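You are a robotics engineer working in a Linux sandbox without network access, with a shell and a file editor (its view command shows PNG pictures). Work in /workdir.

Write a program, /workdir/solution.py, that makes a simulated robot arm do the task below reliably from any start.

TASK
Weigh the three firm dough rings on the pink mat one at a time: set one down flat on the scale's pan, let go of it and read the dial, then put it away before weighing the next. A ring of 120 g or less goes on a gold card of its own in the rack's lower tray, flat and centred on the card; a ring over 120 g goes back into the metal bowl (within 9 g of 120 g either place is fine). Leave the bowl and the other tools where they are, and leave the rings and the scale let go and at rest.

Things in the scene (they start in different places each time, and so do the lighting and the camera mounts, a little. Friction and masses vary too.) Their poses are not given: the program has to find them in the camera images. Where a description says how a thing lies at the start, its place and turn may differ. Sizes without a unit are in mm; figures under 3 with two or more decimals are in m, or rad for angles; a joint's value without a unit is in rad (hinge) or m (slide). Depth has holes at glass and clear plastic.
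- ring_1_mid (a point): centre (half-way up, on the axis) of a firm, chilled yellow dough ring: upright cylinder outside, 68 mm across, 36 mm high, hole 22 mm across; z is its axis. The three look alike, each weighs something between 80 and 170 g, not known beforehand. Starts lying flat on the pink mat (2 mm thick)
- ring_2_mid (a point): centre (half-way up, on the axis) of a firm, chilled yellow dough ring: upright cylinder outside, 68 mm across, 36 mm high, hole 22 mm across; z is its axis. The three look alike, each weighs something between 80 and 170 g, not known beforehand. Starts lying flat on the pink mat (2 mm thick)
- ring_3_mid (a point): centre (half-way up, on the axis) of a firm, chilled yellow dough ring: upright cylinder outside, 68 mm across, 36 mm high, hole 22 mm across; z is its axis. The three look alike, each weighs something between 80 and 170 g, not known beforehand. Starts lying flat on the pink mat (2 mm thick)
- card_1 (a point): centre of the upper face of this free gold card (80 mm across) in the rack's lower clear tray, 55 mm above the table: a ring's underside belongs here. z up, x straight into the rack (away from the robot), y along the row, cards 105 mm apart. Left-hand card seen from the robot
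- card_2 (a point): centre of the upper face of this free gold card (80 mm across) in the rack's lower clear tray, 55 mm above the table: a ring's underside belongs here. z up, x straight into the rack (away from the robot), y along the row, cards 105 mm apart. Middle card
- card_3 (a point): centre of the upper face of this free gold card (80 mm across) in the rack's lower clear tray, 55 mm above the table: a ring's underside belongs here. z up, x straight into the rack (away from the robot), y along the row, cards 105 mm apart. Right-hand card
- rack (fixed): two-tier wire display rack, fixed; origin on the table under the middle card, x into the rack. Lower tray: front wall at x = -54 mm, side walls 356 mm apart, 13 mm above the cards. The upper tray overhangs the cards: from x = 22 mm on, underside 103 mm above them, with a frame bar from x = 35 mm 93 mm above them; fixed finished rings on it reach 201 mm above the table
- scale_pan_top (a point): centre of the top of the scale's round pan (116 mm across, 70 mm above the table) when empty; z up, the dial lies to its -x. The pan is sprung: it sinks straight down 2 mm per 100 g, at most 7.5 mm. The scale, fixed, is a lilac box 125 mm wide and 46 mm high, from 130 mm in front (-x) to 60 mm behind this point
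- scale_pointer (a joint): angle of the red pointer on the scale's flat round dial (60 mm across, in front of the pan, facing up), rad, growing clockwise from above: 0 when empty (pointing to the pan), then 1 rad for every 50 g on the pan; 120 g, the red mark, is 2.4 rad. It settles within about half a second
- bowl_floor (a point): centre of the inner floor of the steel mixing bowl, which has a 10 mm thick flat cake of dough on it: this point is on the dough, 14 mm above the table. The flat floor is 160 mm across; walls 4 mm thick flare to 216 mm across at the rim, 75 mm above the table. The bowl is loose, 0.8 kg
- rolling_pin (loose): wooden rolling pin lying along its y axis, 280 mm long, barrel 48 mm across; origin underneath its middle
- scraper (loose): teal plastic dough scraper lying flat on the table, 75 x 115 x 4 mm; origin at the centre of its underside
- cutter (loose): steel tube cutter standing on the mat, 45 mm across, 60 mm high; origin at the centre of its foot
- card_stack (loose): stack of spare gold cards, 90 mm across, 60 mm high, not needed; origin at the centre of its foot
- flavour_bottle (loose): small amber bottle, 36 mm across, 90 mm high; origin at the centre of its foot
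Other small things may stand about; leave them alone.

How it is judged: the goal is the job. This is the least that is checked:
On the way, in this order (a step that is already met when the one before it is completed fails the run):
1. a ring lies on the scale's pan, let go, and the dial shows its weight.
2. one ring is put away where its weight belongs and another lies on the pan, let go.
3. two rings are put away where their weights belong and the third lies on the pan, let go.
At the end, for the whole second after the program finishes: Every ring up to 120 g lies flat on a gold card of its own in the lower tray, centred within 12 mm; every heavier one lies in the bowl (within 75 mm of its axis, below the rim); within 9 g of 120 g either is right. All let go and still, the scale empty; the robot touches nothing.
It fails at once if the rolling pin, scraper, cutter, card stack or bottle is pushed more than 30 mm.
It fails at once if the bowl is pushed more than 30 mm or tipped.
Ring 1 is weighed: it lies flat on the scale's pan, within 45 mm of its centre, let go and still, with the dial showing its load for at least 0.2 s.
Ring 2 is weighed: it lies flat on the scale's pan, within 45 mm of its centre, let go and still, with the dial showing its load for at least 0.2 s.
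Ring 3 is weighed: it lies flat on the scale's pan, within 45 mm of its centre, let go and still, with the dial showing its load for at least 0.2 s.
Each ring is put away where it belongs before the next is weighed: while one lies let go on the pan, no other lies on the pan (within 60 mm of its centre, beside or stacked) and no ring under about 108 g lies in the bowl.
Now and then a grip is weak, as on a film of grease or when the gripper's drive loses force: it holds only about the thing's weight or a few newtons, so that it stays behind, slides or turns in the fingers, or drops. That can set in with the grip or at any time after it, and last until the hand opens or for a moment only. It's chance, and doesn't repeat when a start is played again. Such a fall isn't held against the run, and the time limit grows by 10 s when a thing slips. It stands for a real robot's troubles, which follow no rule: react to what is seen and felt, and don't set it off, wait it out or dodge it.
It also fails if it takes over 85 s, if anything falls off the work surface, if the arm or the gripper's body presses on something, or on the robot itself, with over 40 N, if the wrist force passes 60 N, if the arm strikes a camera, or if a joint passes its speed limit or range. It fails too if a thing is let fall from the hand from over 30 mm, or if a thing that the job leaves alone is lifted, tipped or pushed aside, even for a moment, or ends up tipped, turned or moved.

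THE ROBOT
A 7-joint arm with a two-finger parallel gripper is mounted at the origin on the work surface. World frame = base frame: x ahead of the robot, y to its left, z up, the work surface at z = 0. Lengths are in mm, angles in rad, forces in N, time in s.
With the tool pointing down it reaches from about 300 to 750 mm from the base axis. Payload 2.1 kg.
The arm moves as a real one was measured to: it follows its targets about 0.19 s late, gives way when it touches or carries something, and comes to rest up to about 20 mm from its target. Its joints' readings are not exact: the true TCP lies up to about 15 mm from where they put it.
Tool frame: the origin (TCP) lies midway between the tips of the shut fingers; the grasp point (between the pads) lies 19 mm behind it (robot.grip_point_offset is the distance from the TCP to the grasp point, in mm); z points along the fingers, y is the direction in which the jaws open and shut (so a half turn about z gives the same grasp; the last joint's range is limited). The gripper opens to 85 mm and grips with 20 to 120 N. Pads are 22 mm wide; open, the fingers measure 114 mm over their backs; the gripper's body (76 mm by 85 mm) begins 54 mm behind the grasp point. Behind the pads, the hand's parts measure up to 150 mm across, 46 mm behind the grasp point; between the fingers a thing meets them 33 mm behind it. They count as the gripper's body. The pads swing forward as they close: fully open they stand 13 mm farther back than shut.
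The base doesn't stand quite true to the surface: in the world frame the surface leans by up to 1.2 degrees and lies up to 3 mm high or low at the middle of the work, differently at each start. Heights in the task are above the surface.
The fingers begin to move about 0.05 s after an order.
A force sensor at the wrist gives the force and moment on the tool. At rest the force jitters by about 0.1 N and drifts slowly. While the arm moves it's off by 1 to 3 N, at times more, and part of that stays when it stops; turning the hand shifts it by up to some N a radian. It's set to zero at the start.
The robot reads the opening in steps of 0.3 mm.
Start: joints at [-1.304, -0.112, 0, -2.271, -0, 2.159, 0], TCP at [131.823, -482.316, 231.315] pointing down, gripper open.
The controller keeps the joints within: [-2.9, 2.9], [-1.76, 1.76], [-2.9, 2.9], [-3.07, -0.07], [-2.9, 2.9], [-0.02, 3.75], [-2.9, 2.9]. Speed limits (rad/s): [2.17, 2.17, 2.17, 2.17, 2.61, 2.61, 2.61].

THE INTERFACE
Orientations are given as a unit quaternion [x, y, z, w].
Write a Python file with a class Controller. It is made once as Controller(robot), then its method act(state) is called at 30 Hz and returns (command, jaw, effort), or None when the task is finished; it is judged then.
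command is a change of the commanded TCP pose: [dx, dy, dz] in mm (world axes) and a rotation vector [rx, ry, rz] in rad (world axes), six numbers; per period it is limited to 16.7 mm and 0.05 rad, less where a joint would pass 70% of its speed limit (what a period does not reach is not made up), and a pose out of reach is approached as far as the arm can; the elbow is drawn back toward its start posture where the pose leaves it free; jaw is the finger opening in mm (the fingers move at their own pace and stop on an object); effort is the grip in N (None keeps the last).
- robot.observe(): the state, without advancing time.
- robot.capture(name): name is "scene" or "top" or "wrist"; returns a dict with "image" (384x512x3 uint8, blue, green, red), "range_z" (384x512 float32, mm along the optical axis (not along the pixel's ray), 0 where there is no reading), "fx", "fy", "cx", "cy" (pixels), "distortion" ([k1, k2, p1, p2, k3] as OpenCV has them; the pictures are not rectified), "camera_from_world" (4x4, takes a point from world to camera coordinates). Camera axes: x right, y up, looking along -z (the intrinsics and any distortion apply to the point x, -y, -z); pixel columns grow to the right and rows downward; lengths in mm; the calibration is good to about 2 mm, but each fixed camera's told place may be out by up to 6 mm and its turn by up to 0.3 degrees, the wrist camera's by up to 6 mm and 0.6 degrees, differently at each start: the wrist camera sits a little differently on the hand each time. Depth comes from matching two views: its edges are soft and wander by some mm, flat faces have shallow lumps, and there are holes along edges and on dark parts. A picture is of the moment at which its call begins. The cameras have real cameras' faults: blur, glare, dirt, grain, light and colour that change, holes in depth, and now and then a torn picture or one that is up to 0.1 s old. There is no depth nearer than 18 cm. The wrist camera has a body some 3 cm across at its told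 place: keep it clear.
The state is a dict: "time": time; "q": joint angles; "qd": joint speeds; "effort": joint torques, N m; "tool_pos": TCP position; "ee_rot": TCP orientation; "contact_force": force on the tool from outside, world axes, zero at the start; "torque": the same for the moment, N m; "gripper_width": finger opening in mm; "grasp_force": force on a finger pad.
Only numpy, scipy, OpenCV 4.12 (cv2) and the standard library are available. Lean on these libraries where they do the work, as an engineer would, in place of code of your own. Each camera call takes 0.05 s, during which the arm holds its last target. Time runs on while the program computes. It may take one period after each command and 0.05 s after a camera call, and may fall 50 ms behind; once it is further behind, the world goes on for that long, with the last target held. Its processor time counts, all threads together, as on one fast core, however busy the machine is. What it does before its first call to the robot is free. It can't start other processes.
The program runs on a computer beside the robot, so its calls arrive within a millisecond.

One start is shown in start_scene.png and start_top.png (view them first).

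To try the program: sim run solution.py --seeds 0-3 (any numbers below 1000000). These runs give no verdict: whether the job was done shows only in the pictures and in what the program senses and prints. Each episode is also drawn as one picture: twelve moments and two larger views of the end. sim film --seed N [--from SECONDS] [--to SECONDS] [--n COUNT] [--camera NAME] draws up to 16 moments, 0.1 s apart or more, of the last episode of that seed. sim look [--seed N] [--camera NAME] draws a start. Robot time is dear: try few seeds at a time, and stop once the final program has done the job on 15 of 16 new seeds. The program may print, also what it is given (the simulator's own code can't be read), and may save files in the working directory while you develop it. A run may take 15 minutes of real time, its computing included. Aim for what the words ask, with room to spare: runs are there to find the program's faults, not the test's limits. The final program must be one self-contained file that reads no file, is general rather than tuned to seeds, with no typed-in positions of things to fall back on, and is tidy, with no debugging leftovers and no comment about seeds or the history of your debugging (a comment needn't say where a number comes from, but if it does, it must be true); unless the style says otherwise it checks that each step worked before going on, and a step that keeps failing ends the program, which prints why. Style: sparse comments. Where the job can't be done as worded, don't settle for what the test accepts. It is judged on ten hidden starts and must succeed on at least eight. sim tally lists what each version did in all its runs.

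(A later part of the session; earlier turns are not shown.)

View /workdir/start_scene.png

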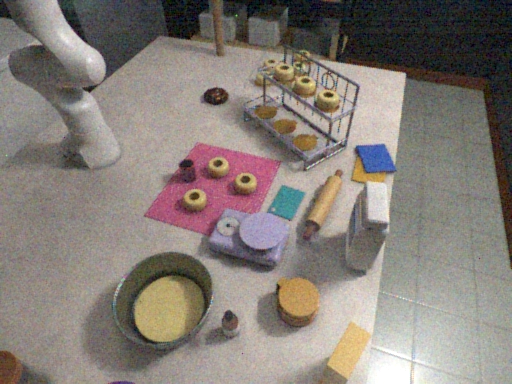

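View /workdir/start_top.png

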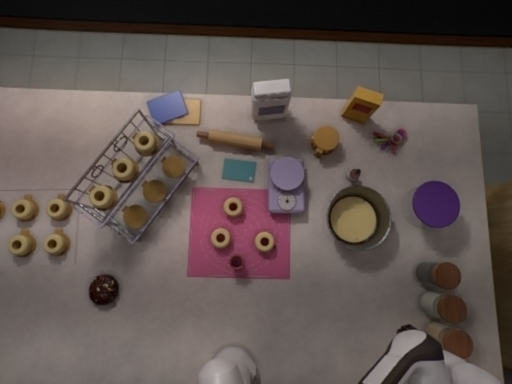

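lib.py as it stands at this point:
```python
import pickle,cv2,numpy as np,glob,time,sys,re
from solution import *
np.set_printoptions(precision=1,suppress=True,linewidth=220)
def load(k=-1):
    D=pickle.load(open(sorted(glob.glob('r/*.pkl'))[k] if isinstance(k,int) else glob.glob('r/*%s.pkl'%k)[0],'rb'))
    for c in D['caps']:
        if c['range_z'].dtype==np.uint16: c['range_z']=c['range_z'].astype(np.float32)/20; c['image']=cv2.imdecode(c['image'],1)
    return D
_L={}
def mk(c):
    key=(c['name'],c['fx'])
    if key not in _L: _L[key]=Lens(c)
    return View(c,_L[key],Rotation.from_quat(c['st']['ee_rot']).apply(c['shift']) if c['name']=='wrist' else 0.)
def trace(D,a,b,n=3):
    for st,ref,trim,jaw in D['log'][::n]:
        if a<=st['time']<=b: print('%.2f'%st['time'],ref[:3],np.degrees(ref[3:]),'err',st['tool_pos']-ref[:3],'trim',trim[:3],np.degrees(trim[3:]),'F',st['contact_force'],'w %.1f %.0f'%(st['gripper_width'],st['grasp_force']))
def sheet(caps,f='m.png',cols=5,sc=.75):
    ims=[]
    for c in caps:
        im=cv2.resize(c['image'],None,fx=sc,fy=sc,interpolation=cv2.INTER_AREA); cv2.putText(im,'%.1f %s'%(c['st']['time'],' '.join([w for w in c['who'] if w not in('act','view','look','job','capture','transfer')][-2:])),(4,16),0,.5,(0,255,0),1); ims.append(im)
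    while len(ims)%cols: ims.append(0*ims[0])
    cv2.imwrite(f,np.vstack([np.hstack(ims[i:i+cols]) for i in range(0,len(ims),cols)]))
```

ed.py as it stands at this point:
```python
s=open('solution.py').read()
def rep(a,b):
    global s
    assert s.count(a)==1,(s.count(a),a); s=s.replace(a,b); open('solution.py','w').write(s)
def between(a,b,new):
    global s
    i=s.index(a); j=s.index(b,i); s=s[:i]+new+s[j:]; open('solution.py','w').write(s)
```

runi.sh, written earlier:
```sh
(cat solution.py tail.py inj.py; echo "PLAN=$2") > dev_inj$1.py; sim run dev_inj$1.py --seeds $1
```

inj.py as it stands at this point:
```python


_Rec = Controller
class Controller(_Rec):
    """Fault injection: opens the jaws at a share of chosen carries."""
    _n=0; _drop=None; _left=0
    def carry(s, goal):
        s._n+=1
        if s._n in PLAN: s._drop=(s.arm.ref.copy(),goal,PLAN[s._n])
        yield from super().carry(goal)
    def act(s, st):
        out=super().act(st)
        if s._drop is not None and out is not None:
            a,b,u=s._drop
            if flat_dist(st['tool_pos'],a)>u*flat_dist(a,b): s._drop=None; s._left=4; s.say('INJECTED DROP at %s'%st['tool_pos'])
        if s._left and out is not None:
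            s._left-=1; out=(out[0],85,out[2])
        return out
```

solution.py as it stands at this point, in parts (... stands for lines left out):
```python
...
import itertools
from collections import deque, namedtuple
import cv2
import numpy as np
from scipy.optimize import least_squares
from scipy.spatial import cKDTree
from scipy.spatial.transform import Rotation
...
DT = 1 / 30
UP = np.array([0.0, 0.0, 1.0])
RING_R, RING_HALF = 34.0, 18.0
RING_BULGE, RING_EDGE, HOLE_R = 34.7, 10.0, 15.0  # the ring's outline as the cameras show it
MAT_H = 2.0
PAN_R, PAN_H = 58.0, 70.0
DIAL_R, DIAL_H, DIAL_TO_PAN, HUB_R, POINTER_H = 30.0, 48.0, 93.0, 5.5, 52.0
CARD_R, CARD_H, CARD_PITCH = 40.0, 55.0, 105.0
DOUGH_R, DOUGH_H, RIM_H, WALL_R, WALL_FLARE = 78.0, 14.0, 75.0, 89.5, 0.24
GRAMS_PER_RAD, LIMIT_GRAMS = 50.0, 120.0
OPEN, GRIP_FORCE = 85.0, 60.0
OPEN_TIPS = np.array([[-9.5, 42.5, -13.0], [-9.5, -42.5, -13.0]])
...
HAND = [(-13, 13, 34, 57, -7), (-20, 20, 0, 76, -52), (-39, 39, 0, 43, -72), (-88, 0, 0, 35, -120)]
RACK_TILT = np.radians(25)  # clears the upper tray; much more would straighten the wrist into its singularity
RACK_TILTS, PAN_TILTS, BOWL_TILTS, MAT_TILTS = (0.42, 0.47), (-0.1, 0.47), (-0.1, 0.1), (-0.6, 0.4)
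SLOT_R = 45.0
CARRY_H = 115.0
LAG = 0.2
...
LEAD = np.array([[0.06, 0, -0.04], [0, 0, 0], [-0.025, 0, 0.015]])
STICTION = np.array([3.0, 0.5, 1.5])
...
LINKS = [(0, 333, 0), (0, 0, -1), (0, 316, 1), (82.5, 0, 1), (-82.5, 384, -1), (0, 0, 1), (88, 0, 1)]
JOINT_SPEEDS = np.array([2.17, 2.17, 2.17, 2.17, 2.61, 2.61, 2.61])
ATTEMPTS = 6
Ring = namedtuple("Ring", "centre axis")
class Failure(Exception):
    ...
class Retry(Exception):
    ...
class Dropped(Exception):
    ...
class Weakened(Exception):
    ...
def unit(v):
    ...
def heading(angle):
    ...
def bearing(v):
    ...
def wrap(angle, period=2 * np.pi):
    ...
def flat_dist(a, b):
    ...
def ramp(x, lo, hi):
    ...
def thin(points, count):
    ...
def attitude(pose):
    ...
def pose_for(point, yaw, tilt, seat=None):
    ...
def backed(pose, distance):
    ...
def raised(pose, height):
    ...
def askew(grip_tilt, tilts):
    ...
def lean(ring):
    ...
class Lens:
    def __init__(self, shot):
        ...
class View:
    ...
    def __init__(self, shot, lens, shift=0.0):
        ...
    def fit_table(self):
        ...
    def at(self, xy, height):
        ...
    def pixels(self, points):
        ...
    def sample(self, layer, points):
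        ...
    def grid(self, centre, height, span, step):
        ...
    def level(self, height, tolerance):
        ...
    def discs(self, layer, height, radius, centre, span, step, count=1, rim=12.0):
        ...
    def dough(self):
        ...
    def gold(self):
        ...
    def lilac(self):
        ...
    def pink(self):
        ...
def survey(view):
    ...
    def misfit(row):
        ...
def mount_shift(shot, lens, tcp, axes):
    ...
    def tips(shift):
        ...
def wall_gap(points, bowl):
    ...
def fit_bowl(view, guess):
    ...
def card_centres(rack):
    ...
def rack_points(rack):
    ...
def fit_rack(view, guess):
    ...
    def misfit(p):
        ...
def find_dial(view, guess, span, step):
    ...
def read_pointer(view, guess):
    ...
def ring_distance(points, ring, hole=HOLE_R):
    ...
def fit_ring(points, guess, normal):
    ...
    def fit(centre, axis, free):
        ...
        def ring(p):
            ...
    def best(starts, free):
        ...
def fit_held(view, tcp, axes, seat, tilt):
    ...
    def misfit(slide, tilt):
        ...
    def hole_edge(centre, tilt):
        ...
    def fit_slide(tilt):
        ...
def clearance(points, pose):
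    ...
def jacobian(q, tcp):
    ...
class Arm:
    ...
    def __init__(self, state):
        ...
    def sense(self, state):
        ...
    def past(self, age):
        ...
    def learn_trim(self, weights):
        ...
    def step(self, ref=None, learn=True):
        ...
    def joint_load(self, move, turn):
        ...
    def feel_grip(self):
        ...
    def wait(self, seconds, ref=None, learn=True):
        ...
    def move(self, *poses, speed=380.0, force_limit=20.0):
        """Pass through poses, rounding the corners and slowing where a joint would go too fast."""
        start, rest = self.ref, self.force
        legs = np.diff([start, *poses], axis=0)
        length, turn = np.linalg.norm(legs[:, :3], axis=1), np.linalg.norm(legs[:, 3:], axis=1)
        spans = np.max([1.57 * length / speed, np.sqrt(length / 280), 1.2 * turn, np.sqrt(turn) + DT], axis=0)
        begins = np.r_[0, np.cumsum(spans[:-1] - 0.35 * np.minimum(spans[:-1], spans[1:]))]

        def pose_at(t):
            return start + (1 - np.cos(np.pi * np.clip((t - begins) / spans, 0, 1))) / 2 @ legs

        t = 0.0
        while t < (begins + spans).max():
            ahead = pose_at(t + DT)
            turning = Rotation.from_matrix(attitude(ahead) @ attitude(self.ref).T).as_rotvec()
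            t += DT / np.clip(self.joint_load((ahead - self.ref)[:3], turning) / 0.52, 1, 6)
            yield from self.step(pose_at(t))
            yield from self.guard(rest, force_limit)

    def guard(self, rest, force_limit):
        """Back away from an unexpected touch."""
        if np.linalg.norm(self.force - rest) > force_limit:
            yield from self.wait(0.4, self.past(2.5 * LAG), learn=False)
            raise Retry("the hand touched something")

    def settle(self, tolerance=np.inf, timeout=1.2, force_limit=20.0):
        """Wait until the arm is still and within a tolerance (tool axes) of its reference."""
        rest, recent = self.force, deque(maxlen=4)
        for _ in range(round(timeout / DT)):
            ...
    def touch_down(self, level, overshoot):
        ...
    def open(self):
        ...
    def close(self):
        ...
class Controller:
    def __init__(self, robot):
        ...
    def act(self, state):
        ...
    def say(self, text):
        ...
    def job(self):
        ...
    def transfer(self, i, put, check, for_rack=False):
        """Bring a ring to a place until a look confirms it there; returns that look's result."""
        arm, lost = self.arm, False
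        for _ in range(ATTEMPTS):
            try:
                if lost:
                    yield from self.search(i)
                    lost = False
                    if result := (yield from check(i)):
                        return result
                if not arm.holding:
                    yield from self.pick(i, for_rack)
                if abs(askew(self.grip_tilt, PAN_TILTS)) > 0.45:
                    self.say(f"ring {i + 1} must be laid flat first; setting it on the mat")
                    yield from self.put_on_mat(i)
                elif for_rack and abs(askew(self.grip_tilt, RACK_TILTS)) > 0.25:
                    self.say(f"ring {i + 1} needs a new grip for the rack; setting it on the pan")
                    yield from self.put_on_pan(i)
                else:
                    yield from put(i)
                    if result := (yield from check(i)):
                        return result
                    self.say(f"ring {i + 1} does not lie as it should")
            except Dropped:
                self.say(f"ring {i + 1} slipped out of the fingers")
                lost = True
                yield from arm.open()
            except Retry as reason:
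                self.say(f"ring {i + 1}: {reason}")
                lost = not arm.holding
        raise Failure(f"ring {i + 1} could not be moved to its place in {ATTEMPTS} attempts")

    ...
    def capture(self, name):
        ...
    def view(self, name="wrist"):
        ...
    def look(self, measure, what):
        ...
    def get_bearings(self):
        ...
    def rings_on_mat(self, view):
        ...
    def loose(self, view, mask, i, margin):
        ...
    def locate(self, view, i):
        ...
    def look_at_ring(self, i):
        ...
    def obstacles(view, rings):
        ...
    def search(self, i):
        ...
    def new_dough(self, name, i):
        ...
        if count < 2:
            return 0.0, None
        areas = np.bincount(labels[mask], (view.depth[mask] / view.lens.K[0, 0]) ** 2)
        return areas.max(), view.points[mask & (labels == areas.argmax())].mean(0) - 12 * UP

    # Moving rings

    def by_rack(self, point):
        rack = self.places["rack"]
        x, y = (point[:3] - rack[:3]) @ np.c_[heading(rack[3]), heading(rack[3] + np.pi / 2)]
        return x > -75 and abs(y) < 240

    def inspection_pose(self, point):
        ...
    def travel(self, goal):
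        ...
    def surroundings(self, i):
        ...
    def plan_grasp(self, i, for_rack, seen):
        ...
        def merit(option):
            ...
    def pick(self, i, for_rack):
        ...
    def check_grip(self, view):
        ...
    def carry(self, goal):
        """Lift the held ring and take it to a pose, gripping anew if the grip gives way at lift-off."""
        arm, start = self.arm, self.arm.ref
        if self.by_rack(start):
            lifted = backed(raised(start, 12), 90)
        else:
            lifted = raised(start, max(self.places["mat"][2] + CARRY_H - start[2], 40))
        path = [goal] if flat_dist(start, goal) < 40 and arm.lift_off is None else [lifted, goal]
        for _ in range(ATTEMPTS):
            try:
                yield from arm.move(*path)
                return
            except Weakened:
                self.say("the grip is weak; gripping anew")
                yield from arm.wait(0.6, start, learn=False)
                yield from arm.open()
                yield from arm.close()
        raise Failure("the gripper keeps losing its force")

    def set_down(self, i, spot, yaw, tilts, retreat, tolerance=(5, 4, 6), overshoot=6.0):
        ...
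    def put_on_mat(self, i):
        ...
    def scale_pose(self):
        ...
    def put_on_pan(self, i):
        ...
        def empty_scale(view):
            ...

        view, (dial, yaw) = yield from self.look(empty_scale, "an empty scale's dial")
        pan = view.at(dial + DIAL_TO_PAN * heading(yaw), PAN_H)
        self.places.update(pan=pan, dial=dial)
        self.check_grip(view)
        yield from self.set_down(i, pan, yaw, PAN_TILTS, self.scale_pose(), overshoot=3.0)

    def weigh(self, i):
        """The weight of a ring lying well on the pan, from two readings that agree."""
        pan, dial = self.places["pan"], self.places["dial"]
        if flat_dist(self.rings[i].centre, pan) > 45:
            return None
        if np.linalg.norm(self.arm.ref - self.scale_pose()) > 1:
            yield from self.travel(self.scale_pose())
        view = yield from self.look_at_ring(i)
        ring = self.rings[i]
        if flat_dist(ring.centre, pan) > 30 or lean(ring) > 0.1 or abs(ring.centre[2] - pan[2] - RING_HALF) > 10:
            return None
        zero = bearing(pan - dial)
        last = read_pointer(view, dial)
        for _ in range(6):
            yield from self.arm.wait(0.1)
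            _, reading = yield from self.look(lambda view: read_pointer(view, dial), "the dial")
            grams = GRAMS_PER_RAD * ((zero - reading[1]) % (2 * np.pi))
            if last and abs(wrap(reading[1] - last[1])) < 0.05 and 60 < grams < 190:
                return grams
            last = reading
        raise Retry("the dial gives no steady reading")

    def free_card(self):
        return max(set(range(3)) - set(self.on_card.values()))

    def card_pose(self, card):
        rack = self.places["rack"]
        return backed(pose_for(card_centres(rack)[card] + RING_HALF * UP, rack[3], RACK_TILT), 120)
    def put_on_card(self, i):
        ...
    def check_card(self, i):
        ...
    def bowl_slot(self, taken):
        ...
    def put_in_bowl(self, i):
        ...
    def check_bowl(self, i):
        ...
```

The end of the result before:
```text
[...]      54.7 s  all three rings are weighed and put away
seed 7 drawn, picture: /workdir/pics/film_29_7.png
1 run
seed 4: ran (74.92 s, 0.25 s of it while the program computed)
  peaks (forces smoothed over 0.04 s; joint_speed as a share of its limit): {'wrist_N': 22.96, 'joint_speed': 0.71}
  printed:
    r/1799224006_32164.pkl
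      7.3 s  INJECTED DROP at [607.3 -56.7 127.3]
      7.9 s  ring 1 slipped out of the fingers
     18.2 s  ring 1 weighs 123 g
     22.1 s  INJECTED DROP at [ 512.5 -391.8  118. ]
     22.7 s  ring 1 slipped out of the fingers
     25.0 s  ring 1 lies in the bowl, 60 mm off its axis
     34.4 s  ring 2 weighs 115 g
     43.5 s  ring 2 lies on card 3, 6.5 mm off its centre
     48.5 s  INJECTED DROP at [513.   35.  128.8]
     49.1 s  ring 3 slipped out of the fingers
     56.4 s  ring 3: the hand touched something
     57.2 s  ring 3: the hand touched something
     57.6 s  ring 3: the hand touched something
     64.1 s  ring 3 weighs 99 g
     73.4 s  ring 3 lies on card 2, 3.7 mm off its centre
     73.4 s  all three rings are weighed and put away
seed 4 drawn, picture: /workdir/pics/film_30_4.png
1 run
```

```bash
cd /workdir; python3 -c "
from lib import *
D=load('32164'); trace(D,53.5,60,3); print([e for e in D['ev'] if e[0]>48]); A=[c for c in D['caps'] if 48<c['st']['time']<62 or 7<c['st']['time']<15]
for c in A[6:]: print(c['st']['time'],c['rings'][2])
D=load('32163'); A+=[c for c in D['caps'] if 'weigh' in c['who']][:4]; sheet(A,cols=5)
for c in D['caps']:
    if 'weigh' in c['who'] or 'put_on_pan' in c['who']: r=read_pointer(mk(c),c['places']['dial']); print(c['st']['time'],r[0],np.degrees(r[1]),np.degrees(bearing(c['places']['pan']-c['places']['dial'])))
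"
```

View /workdir/m.png

```text
53.51 [641.8  66.9  59.6] [57. 25.] err [-10.1 -14.8  37.1] trim [3.2 5.  3.2] [ 0.2 -0.4  0.5] F [ 0.1 -1.   1.1] w 85.0 0
53.61 [643.4  70.1  51. ] [57. 25.] err [-7.3 -9.6 34.2] trim [3.5 4.8 3.1] [ 0.2 -0.4  0.4] F [2.9 1.  1.9] w 85.0 0
53.71 [643.5  70.2  50.7] [57. 25.] err [-3.3 -1.1 18.4] trim [3.5 4.3 2.7] [ 0.1 -0.4  0.3] F [ 1.9  0.1 -1.3] w 85.0 0
53.81 [643.5  70.2  50.7] [57. 25.] err [-3.   4.2  3.9] trim [3.8 3.4 2.3] [ 0.  -0.5  0.2] F [ 0.7  1.  -2.7] w 85.0 0
53.91 [643.5  70.2  50.7] [57. 25.] err [-3.8  4.9 -3.5] trim [4.5 2.5 2.5] [-0.1 -0.6  0.1] F [ 1.1  0.2 -0.9] w 85.0 0
54.01 [643.5  70.2  50.7] [57. 25.] err [-3.1  3.4 -4.3] trim [5.2 1.8 3.3] [-0.1 -0.8  0.1] F [ 1.2 -0.2  0.1] w 85.0 0
54.11 [643.5  70.2  50.7] [57. 25.] err [-1.   2.3 -3. ] trim [5.6 1.2 4. ] [-0.2 -0.8  0. ] F [ 0.9 -0.7  0.1] w 85.0 0
54.21 [643.5  70.2  50.7] [57. 25.] err [ 0.8  1.5 -1.8] trim [5.5 0.9 4.4] [-0.3 -0.9 -0. ] F [ 1.5  0.1 -0.3] w 85.0 0
54.31 [643.6  70.3  50.3] [57. 25.] err [ 1.6  0.8 -0.8] trim [5.2 0.6 4.7] [-0.4 -1.  -0.1] F [ 1.6  0.1 -0.1] w 85.0 0
54.41 [644.8  72.2  45.4] [57. 25.] err [ 0.7 -1.5  4.2] trim [4.9 0.5 4.9] [-0.4 -1.  -0.1] F [ 1.2 -0.1  0. ] w 85.0 0
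54.51 [647.2  75.9  36.1] [57. 25.] err [-1.4 -5.4 13.6] trim [4.4 0.5 5. ] [-0.5 -1.  -0.1] F [ 1.2 -0.   0. ] w 85.0 0
54.61 [649.9  80.1  25.4] [57. 25.] err [-3.3 -9.1 23. ] trim [4.  0.5 4.9] [-0.5 -1.  -0.1] F [ 1.  -0.3  0.4] w 85.0 0
54.71 [652.1  83.5  16.7] [57. 25.] err [-3.6 -9.7 26.6] trim [3.6 0.6 4.6] [-0.5 -1.  -0.1] F [0.7 0.5 1.2] w 85.0 0
54.81 [653.1  85.   12.7] [57. 25.] err [-2.9 -6.6 21.5] trim [3.2 0.5 4.2] [-0.6 -1.  -0.2] F [ 1.5 -0.7  0.4] w 85.0 0
54.91 [653.1  85.1  12.6] [57. 25.] err [-2.4 -2.1 11.1] trim [3.1 0.3 3.7] [-0.6 -1.  -0.2] F [-0.   0.6 -0. ] w 85.0 0
55.01 [653.1  85.1  12.6] [57. 25.] err [-3.3  0.1  3.1] trim [3.5 0.1 3.3] [-0.6 -1.  -0.2] F [ 1.5  1.  -0.7] w 85.0 0
55.11 [653.1  85.1  12.6] [57. 25.] err [-3.9  0.  -0.3] trim [4.2 0.1 3.3] [-0.6 -1.  -0.2] F [ 1.5  0.  -0.9] w 85.0 0
55.21 [653.1  85.1  12.6] [57. 25.] err [-3.2 -0.2 -0.2] trim [4.5 0.1 3.3] [-0.6 -1.1 -0.2] F [ 1.4  0.  -0.4] w 85.0 0
55.31 [653.1  85.1  12.6] [57. 25.] err [-1.7 -0.4  0.8] trim [4.5 0.1 3.3] [-0.6 -1.1 -0.2] F [1.2 0.2 0.2] w 75.0 0
55.41 [653.1  85.1  12.6] [57. 25.] err [-0.8 -0.5  1.5] trim [4.5 0.1 3.3] [-0.6 -1.1 -0.2] F [-6.2 -2.5 14.4] w 67.2 19
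55.51 [653.1  85.1  12.6] [57. 25.] err [ 0.1 -1.2  2.2] trim [4.5 0.1 3.3] [-0.6 -1.1 -0.2] F [ 0.9 -0.1  0.2] w 65.7 66
55.61 [653.1  85.1  13.4] [57. 25.] err [ 0.2 -1.2  1.4] trim [4.5 0.2 3.2] [-0.6 -1.  -0.2] F [1.4 0.  0.2] w 65.1 73
55.71 [653.1  85.1  24.4] [57. 25.] err [ 0.2 -1.2 -9.6] trim [4.4 0.4 2.8] [-0.6 -1.  -0.1] F [ 1.3 -0.   0.2] w 65.1 73
55.81 [653.1  85.1  45.9] [57. 25.] err [  0.3  -1.2 -30.8] trim [4.4 0.6 2.6] [-0.6 -1.  -0.1] F [ 0.9  0.1 -1.4] w 65.1 73
55.91 [653.1  85.1  72.2] [57. 25.] err [  2.4  -1.8 -52.6] trim [4.2 0.9 2.6] [-0.6 -0.9 -0.1] F [ 0.7  0.1 -2.3] w 65.1 73
56.01 [653.1  85.1  12.6] [57. 25.] err [ 3.4 -1.8 18.2] trim [4.  1.  2.6] [-0.6 -0.9 -0.1] F [  5.1   1.2 -23.9] w 64.8 73
56.11 [653.1  85.1  12.6] [57. 25.] err [-3.3 -3.3 20.2] trim [4.  1.  2.6] [-0.6 -0.9 -0.1] F [ -1.    0.  -10.1] w 64.8 75
56.21 [653.1  85.1  12.6] [57. 25.] err [-3.  -3.9 20.1] trim [4.  1.  2.6] [-0.6 -0.9 -0.1] F [ 2.1 -0.4  1. ] w 64.8 76
56.31 [653.1  85.1  12.6] [57. 25.] err [-3.7 -4.1 12.7] trim [4.  1.  2.6] [-0.6 -0.9 -0.1] F [ 0.4  0.3 -1.6] w 64.8 76
56.41 [653.1  85.1  15.7] [57. 25.] err [-3.4 -3.4  2.8] trim [4.6 1.4 1.8] [-0.6 -0.9 -0.1] F [ 1.1 -0.7  6.8] w 64.8 77
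56.51 [653.1  85.1  30.7] [57. 25.] err [ -1.4  -2.3 -11.9] trim [4.9 1.9 0.8] [-0.6 -0.9 -0.1] F [ 0.4 -0.2  3.5] w 64.8 77
56.61 [653.1  85.1  54.5] [57. 25.] err [ -0.9  -2.1 -35.1] trim [5.1 2.3 0.5] [-0.6 -0.9 -0.1] F [ 0.9 -0.2 -1.7] w 64.8 76
56.71 [653.1  85.1  80.9] [57. 25.] err [  1.1  -2.2 -56.8] trim [5.1 2.6 0.5] [-0.6 -0.9 -0.1] F [ 1.  -1.2 -3. ] w 64.8 76
56.81 [653.1  85.1  12.6] [57. 25.] err [ 2.  -2.  23.1] trim [5.  2.7 0.5] [-0.5 -0.8 -0.1] F [  4.5  -1.3 -23.6] w 64.8 73
56.91 [653.1  85.1  12.6] [57. 25.] err [-2.6 -3.7 28. ] trim [5.  2.7 0.5] [-0.5 -0.8 -0.1] F [-0.9 -0.6 -4.6] w 64.8 75
57.01 [653.1  85.1  12.6] [57. 25.] err [-0.2 -4.4 31.8] trim [5.  2.7 0.5] [-0.5 -0.8 -0.1] F [ 1.5 -0.9  2.5] w 64.8 76
57.11 [653.1  85.1  12.6] [57. 25.] err [-2.  -4.2 20.2] trim [5.  2.7 0.5] [-0.5 -0.8 -0.1] F [ 0.1 -1.1 -0.6] w 64.8 76
57.21 [653.1  85.1  80.9] [57. 25.] err [ -1.9  -2.8 -59.2] trim [ 5.2  2.9 -0.1] [-0.5 -0.8 -0.1] F [-0.3 -0.7 11.1] w 64.8 78
57.31 [653.1  85.1  80.9] [57. 25.] err [  1.4  -0.7 -58.6] trim [ 5.2  2.9 -0.1] [-0.5 -0.8 -0.1] F [ 0.9 -0.4  1.2] w 64.8 76
57.41 [653.1  85.1  80.9] [57. 25.] err [  3.1  -0.8 -53.9] trim [ 5.2  2.9 -0.1] [-0.5 -0.8 -0.1] F [-0.1 -3.3 -5.6] w 64.8 76
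57.51 [653.1  85.1  80.9] [57. 25.] err [  3.6  -1.9 -40.8] trim [ 5.2  2.9 -0.1] [-0.5 -0.8 -0.1] F [  2.4  -2.1 -23.9] w 64.8 73
57.61 [653.1  85.1  81.6] [57. 25.] err [  2.2  -4.2 -36.6] trim [5.1 3.2 2.3] [-0.5 -0.8 -0.1] F [-1.5 -2.4 -3.4] w 64.8 76
57.71 [653.1  85.1  91.9] [57. 25.] err [  6.8  -5.  -33.6] trim [4.  4.2 7.4] [-0.5 -0.8 -0.2] F [-0.3 -3.5 -2.1] w 64.8 76
57.81 [653.1  85.1 108.1] [57. 25.] err [  9.1  -3.6 -35.8] trim [2.4 5.  8.8] [-0.4 -0.6 -0.2] F [ 2.2 -0.3 -2.5] w 64.8 76
57.91 [652.8  83.8 119.9] [56.5 25. ] err [ 10.1   0.5 -31.6] trim [0.7 5.3 9. ] [-0.4 -0.4 -0.3] F [ 2.4 -1.4 -0.9] w 64.8 76
58.01 [651.8  79.4 122.8] [54.5 25. ] err [ 11.    7.3 -16.6] trim [-0.7  5.2  9. ] [-0.4 -0.3 -0.4] F [ 2.1 -0.4  0.1] w 64.8 76
58.11 [650.   72.  125.4] [51.1 25. ] err [12.5 15.  -3.8] trim [-1.8  4.9  8.9] [-0.5 -0.2 -0.4] F [ 1.8 -0.2 -0.8] w 64.8 76
58.21 [647.5  61.9 129. ] [46.5 25. ] err [12.6 21.1  0.4] trim [-2.3  4.7  8.7] [-0.5 -0.1 -0.4] F [ 1.3  0.5 -0.1] w 64.8 76
58.31 [644.4  49.4 133.4] [40.8 25. ] err [ 9.8 26.5 -2.4] trim [-2.4  4.6  8.5] [-0.5 -0.1 -0.4] F [ 2.3  0.2 -0.8] w 64.8 76
58.41 [640.9  35.1 138.5] [34.3 25. ] err [ 8.  30.  -6.9] trim [-2.4  4.6  8.4] [-0.5 -0.1 -0.4] F [ 1.1 -1.  -1.3] w 64.8 76
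58.51 [637.1  19.5 144. ] [27.2 25. ] err [  7.3  32.3 -10.6] trim [-2.4  4.6  8.4] [-0.5 -0.1 -0.5] F [ 0.8 -1.2 -0.7] w 64.8 76
58.61 [633.1   3.1 149.7] [19.8 25. ] err [  7.4  34.6 -12.5] trim [-2.4  4.6  8.4] [-0.5 -0.1 -0.5] F [ 1.5 -2.  -1.3] w 64.8 76
58.71 [629.2 -13.1 155.4] [12.4 25. ] err [  7.4  35.8 -12.8] trim [-2.4  4.6  8.4] [-0.5 -0.1 -0.5] F [ 1.3  0.5 -0.6] w 64.8 76
58.81 [625.7 -27.5 160.5] [ 5.9 25. ] err [  6.3  34.1 -11.9] trim [-2.4  4.6  8.4] [-0.5 -0.1 -0.5] F [ 0.3 -0.2 -0.4] w 64.8 76
58.91 [622.7 -39.9 164.9] [ 0.2 25. ] err [  4.8  31.3 -10.4] trim [-2.4  4.6  8.4] [-0.5 -0.1 -0.5] F [ 0.4 -0.  -0.4] w 64.8 76
59.01 [619.9 -51.1 168.8] [-4.9 25. ] err [ 3.3 28.7 -9.1] trim [-2.4  4.6  8.4] [-0.5 -0.1 -0.5] F [ 1.1 -0.4 -1.2] w 64.8 76
59.11 [617.4 -61.4 172.4] [-9.6 25. ] err [ 2.  26.5 -8.2] trim [-2.3  4.6  8.4] [-0.5 -0.2 -0.6] F [ 1.5  0.1 -0.9] w 64.8 76
59.21 [615.1 -71.1 175.8] [-13.9  25. ] err [ 1.3 24.7 -7.5] trim [-2.3  4.5  8.4] [-0.5 -0.2 -0.6] F [-0.4 -0.1 -2.8] w 64.8 76
59.31 [613.3 -78.2 178.4] [-17.2  25. ] err [ 1.1 21.4 -6. ] trim [-2.3  4.5  8.4] [-0.5 -0.2 -0.6] F [-0.5 -0.6 -1.6] w 64.8 76
59.41 [612.3 -82.3 179.8] [-19.  25.] err [ 0.9 16.7 -3.9] trim [-2.2  4.5  8.4] [-0.4 -0.2 -0.7] F [-1.4  0.5 -2.4] w 64.8 76
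59.51 [612.1 -83.2 180.1] [-19.5  25. ] err [-0.3 10.8 -2. ] trim [-2.1  4.4  8.4] [-0.4 -0.2 -0.7] F [ 0.2 -0.  -1.1] w 64.8 76
59.61 [612.1 -83.2 180.1] [-19.5  25. ] err [-1.5  6.7 -0.8] trim [-2.   4.2  8.3] [-0.4 -0.2 -0.9] F [ 1.  -0.4 -0.4] w 64.8 76
59.71 [612.1 -83.2 180.1] [-19.5  25. ] err [-2.1  5.3 -0.5] trim [-1.7  3.6  8.4] [-0.3 -0.2 -1.1] F [ 0.8  0.1 -0.9] w 64.8 76
59.86 [616.  -84.3 174.8] [-19.5  25. ] err [-6.3  6.3  4.6] trim [-1.3  2.6  8.5] [-0.3 -0.2 -1.3] F [ 0.6 -0.2 -1. ] w 64.8 76
59.96 [626.5 -87.1 160.8] [-19.5  25. ] err [-16.8   9.1  18.5] trim [-0.8  1.6  8.7] [-0.2 -0.2 -1.5] F [ 0.3 -0.2 -0.2] w 64.8 76
[(48.475, 'say', 'INJECTED DROP at [513.   35.  128.8]'), (49.075, 'say', 'ring 3 slipped out of the fingers'), (51.575, 'plan', (array([656.4,  86. ,  13.6,   1. ,   0.4]), np.float64(0.4363323129985824), np.float64(14.276703254779857))), (53.1583, 'plan', (array([653.1,  85.1,  12.6,   1. ,   0.4]), np.float64(0.4363323129985824), np.float64(16.91114199298424))), (56.375, 'say', 'ring 3: the hand touched something'), (57.175, 'say', 'ring 3: the hand touched something'), (57.6083, 'say', 'ring 3: the hand touched something'), (64.075, 'say', 'ring 3 weighs 99 g'), (64.075, 'plan', (array([661.4, -98.9,  82.9,  -0.1,   0.4]), np.float64(0.4363323129985824), np.float64(99.0))), (64.225, 'plan', (array([661.2, -98.9,  82.7,  -0.1,   0.4]), np.float64(0.4363323129985824), np.float64(99.0))), (73.425, 'say', 'ring 3 lies on card 2, 3.7 mm off its centre'), (73.425, 'say', 'all three rings are weighed and put away')]
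50.4583 (array([423.5, 107.5,  29.2]), array([-0.,  0.,  1.]))
50.5083 (array([423.5, 107.5,  29.2]), array([-0.,  0.,  1.]))
51.625 (array([638.8,  75.2,  22.2]), array([0., 0., 1.]))
53.2083 (array([653.1,  80.9,  26.7]), array([-0.,  0.,  1.]))
59.7917 (array([649.8,  80. ,  25.7]), array([-0.,  0.,  1.]))
8.2917 [ 593.4 -173.6   55.2] -169.33538550737754 -0.6227556872063182
11.4917 [ 593.6 -173.9   55.3] -169.22301079787445 -0.6227556872063182
11.7417 [ 593.6 -173.9   55.3] -169.05713477366783 -0.6227556872063182
28.1083 [ 593.9 -173.9   55.3] -107.62376093052478 -0.6227556872063182
28.3583 [ 593.9 -173.9   55.3] -107.56303794147044 -0.6227556872063182
43.6917 [ 593.4 -173.6   55.1] -1.0100527932817254 -0.6227556872063182
46.9083 [ 593.2 -174.5   55.1] -159.74301262248446 -1.0077946225165428
47.1583 [ 593.2 -174.5   55.1] -159.92591637976037 -1.0077946225165428
```

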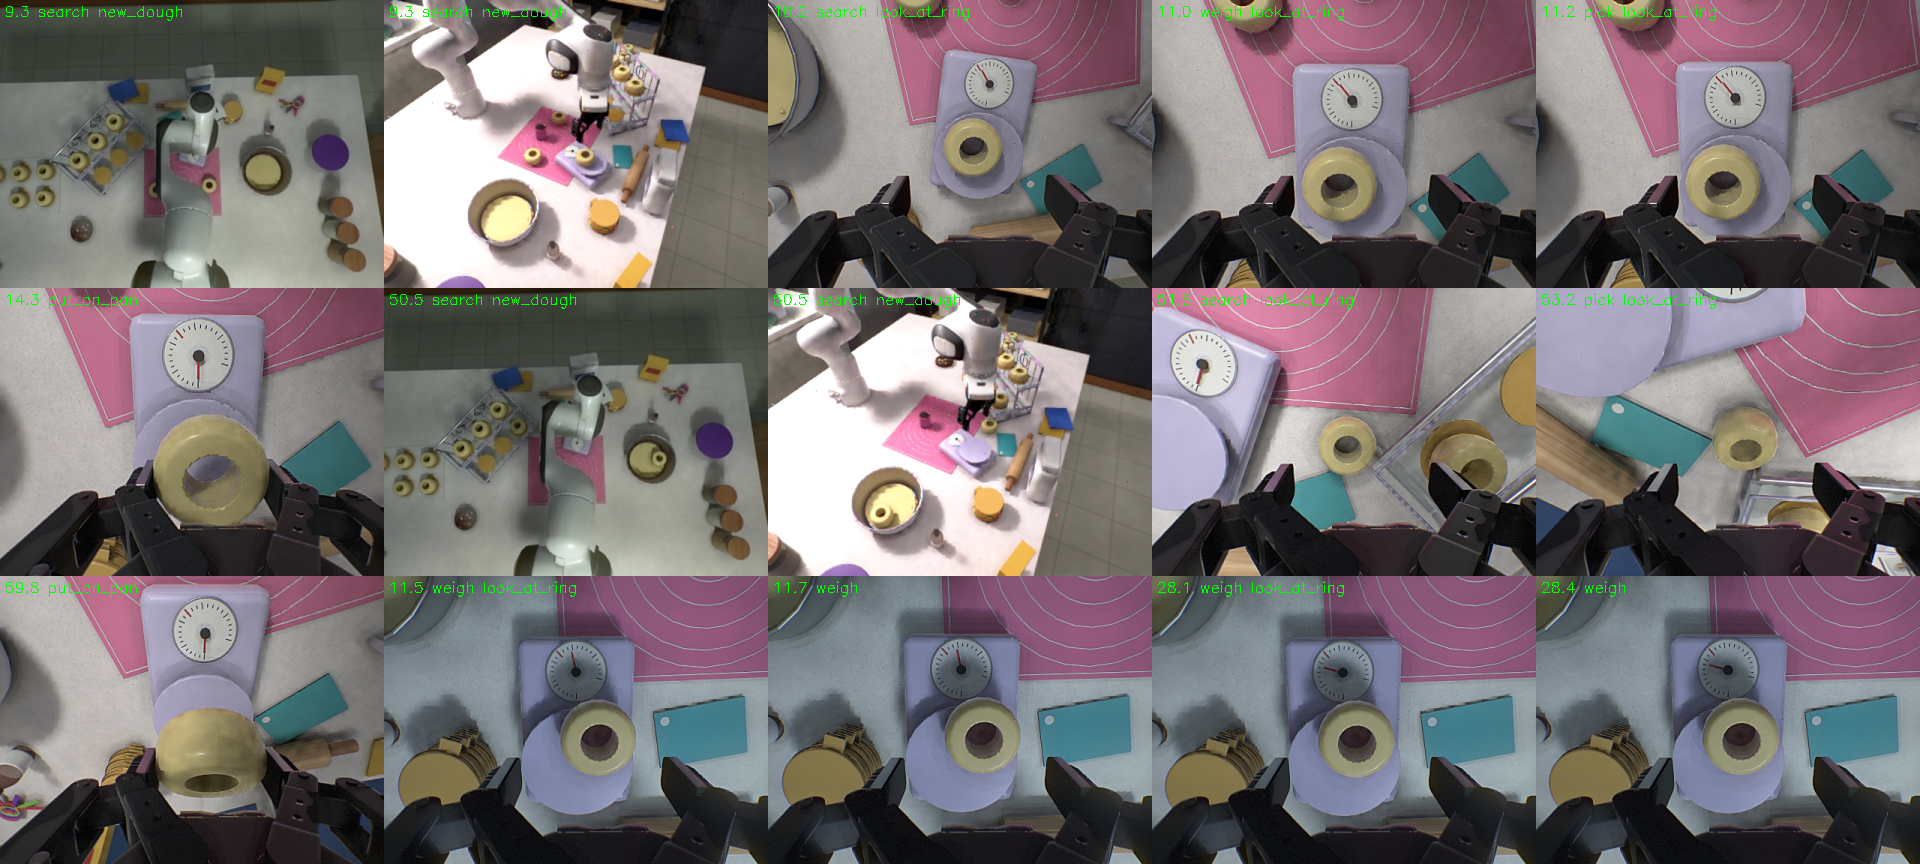

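```bash
cd /workdir; python3 - <<'E'
from ed import *
between("    def weigh(","    def free_card",'''    def weigh(self, i):
        """The weight of a ring lying well on the pan, from two readings that agree."""
        if flat_dist(self.rings[i].centre, self.places["pan"]) > 45:
            return None
        if np.linalg.norm(self.arm.ref - self.scale_pose()) > 1:
            yield from self.travel(self.scale_pose())
        view = yield from self.look_at_ring(i)
        ring, zero = self.rings[i], bearing(self.places["pan"] - self.places["dial"])
        last = read_pointer(view, self.places["dial"])
        for _ in range(6):
            yield from self.arm.wait(0.1)
            view, reading = yield from self.look(lambda view: read_pointer(view, self.places["dial"]), "the dial")
            offset = ring.centre - view.at(reading[0] + DIAL_TO_PAN * heading(zero), PAN_H + RING_HALF)
            if np.hypot(*offset[:2]) > 22 or abs(offset[2]) > 10 or lean(ring) > 0.1:
                return None
            grams = GRAMS_PER_RAD * ((zero - reading[1]) % (2 * np.pi))
            if last and abs(wrap(reading[1] - last[1])) < 0.05 and 60 < grams < 190:
                return grams
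            last = reading
        raise Retry("the dial gives no steady reading")

''')
between("        if self.by_rack(start):\n            lifted","        for _ in range(ATTEMPTS):\n            try:\n                yield from arm.move(*path)",'''        path = [goal]
        if arm.lift_off is not None or flat_dist(start, goal) > 40:
            table = self.places["mat"][2]
            if self.by_rack(start, 60) and start[2] < table + CARD_H - 10:
                clear = raised(start, 8) - np.r_[25 * heading(self.places["rack"][3]), 0, 0]
                path = [clear, backed(clear, CARRY_H), goal]
            elif self.by_rack(start):
                path = [backed(raised(start, 12), 90), goal]
            else:
                path = [backed(start, max(table + CARRY_H - start[2], 40) / np.cos(start[4])), goal]
''')
rep("    def by_rack(self, point):","    def by_rack(self, point, margin=20):")
rep("return x > -75 and abs(y) < 240","return x > -55 - margin and abs(y) < 200 + margin")
rep('''    def guard(self, rest, force_limit):
        """Back away from an unexpected touch."""
        if np.linalg.norm(self.force - rest) > force_limit:
            yield from self.wait(0.4, self.past(2.5 * LAG), learn=False)
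''','''    def guard(self, rest, force_limit, longest=np.inf):
        """On an unexpected touch, go back to where the hand was a moment before."""
        if np.linalg.norm(self.force - rest) > force_limit:
            yield from self.wait(0.7, self.past(min(2.5 * LAG, longest)), learn=False)
''')
rep("        start, rest = self.ref, self.force\n","        start, rest, began = self.ref, self.force, self.time\n")
rep("""            yield from self.step(pose_at(t))
            yield from self.guard(rest, force_limit)""","""            yield from self.step(pose_at(t))
            yield from self.guard(rest, force_limit, self.time - began + LAG)""")
s=open('inj.py').read()
s=s.replace("        if s._n in PLAN:","""        if PLAN.get(s._n)=='side':
            a=s.arm; spot=np.array([340,140,s.places['mat'][2]+48]); p=pose_for(spot,1.7,-1.25,s.seat)
            yield from a.move(raised(a.ref,130),np.r_[spot+130*UP,1.7,0],raised(p,100),p); yield from a.settle(3); yield from a.touch_down(p[2],10); yield from a.open()
            yield from a.move(raised(a.ref,120),np.r_[spot+150*UP,.4,0]); s.say('INJECTED ON SIDE'); raise Dropped
        if s._n in PLAN:""")
open('inj.py','w').write(s)
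E
sh runi.sh 6 "{1:'side'}" > o1 & sh runi.sh 4 "{4:.96,6:.35}" > o2; wait; cat o1 o2
```

```text
seed 6: ran (66.56 s, 0.17 s of it while the program computed)
  peaks (forces smoothed over 0.04 s; joint_speed as a share of its limit): {'wrist_N': 22.84, 'joint_speed': 0.6}
  printed:
    r/1799224196_4748.pkl
     10.8 s  ring 2: the hand touched something
     12.8 s  ring 2: the hand touched something
     14.6 s  ring 2: the hand touched something
     22.0 s  ring 2 weighs 158 g
     29.7 s  ring 2 lies in the bowl, 48 mm off its axis
     39.0 s  ring 3 weighs 153 g
     46.8 s  ring 3 lies in the bowl, 46 mm off its axis
     57.8 s  ring 1 weighs 156 g
     65.1 s  ring 1 lies in the bowl, 50 mm off its axis
     65.1 s  all three rings are weighed and put away
seed 6 drawn, picture: /workdir/pics/film_31_6.png
1 run
seed 4: ran (85.46 s, 0.49 s of it while the program computed)
  peaks (forces smoothed over 0.04 s; joint_speed as a share of its limit): {'wrist_N': 9.22, 'joint_speed': 0.71}
  printed:
    r/1799224196_4751.pkl
     11.4 s  ring 1 weighs 123 g
     18.8 s  ring 1 lies in the bowl, 47 mm off its axis
     28.0 s  ring 3 weighs 115 g
     33.2 s  INJECTED DROP at [605.5 156.6 162.9]
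     33.5 s  the ring has slid 137 mm and turned 0 deg in the fingers
     33.8 s  ring 3 slipped out of the fingers
     40.8 s  the grip is weak; gripping anew
     48.7 s  ring 3 lies on card 3, 4.1 mm off its centre
     53.5 s  INJECTED DROP at [512.7  35.5 129.2]
     54.1 s  ring 2 slipped out of the fingers
     60.0 s  ring 2 must be laid flat first; setting it on the mat
     74.5 s  ring 2 weighs 99 g
     84.0 s  ring 2 lies on card 2, 4.4 mm off its centre
     84.0 s  all three rings are weighed and put away
seed 4 drawn, picture: /workdir/pics/film_32_4.png
1 run
```

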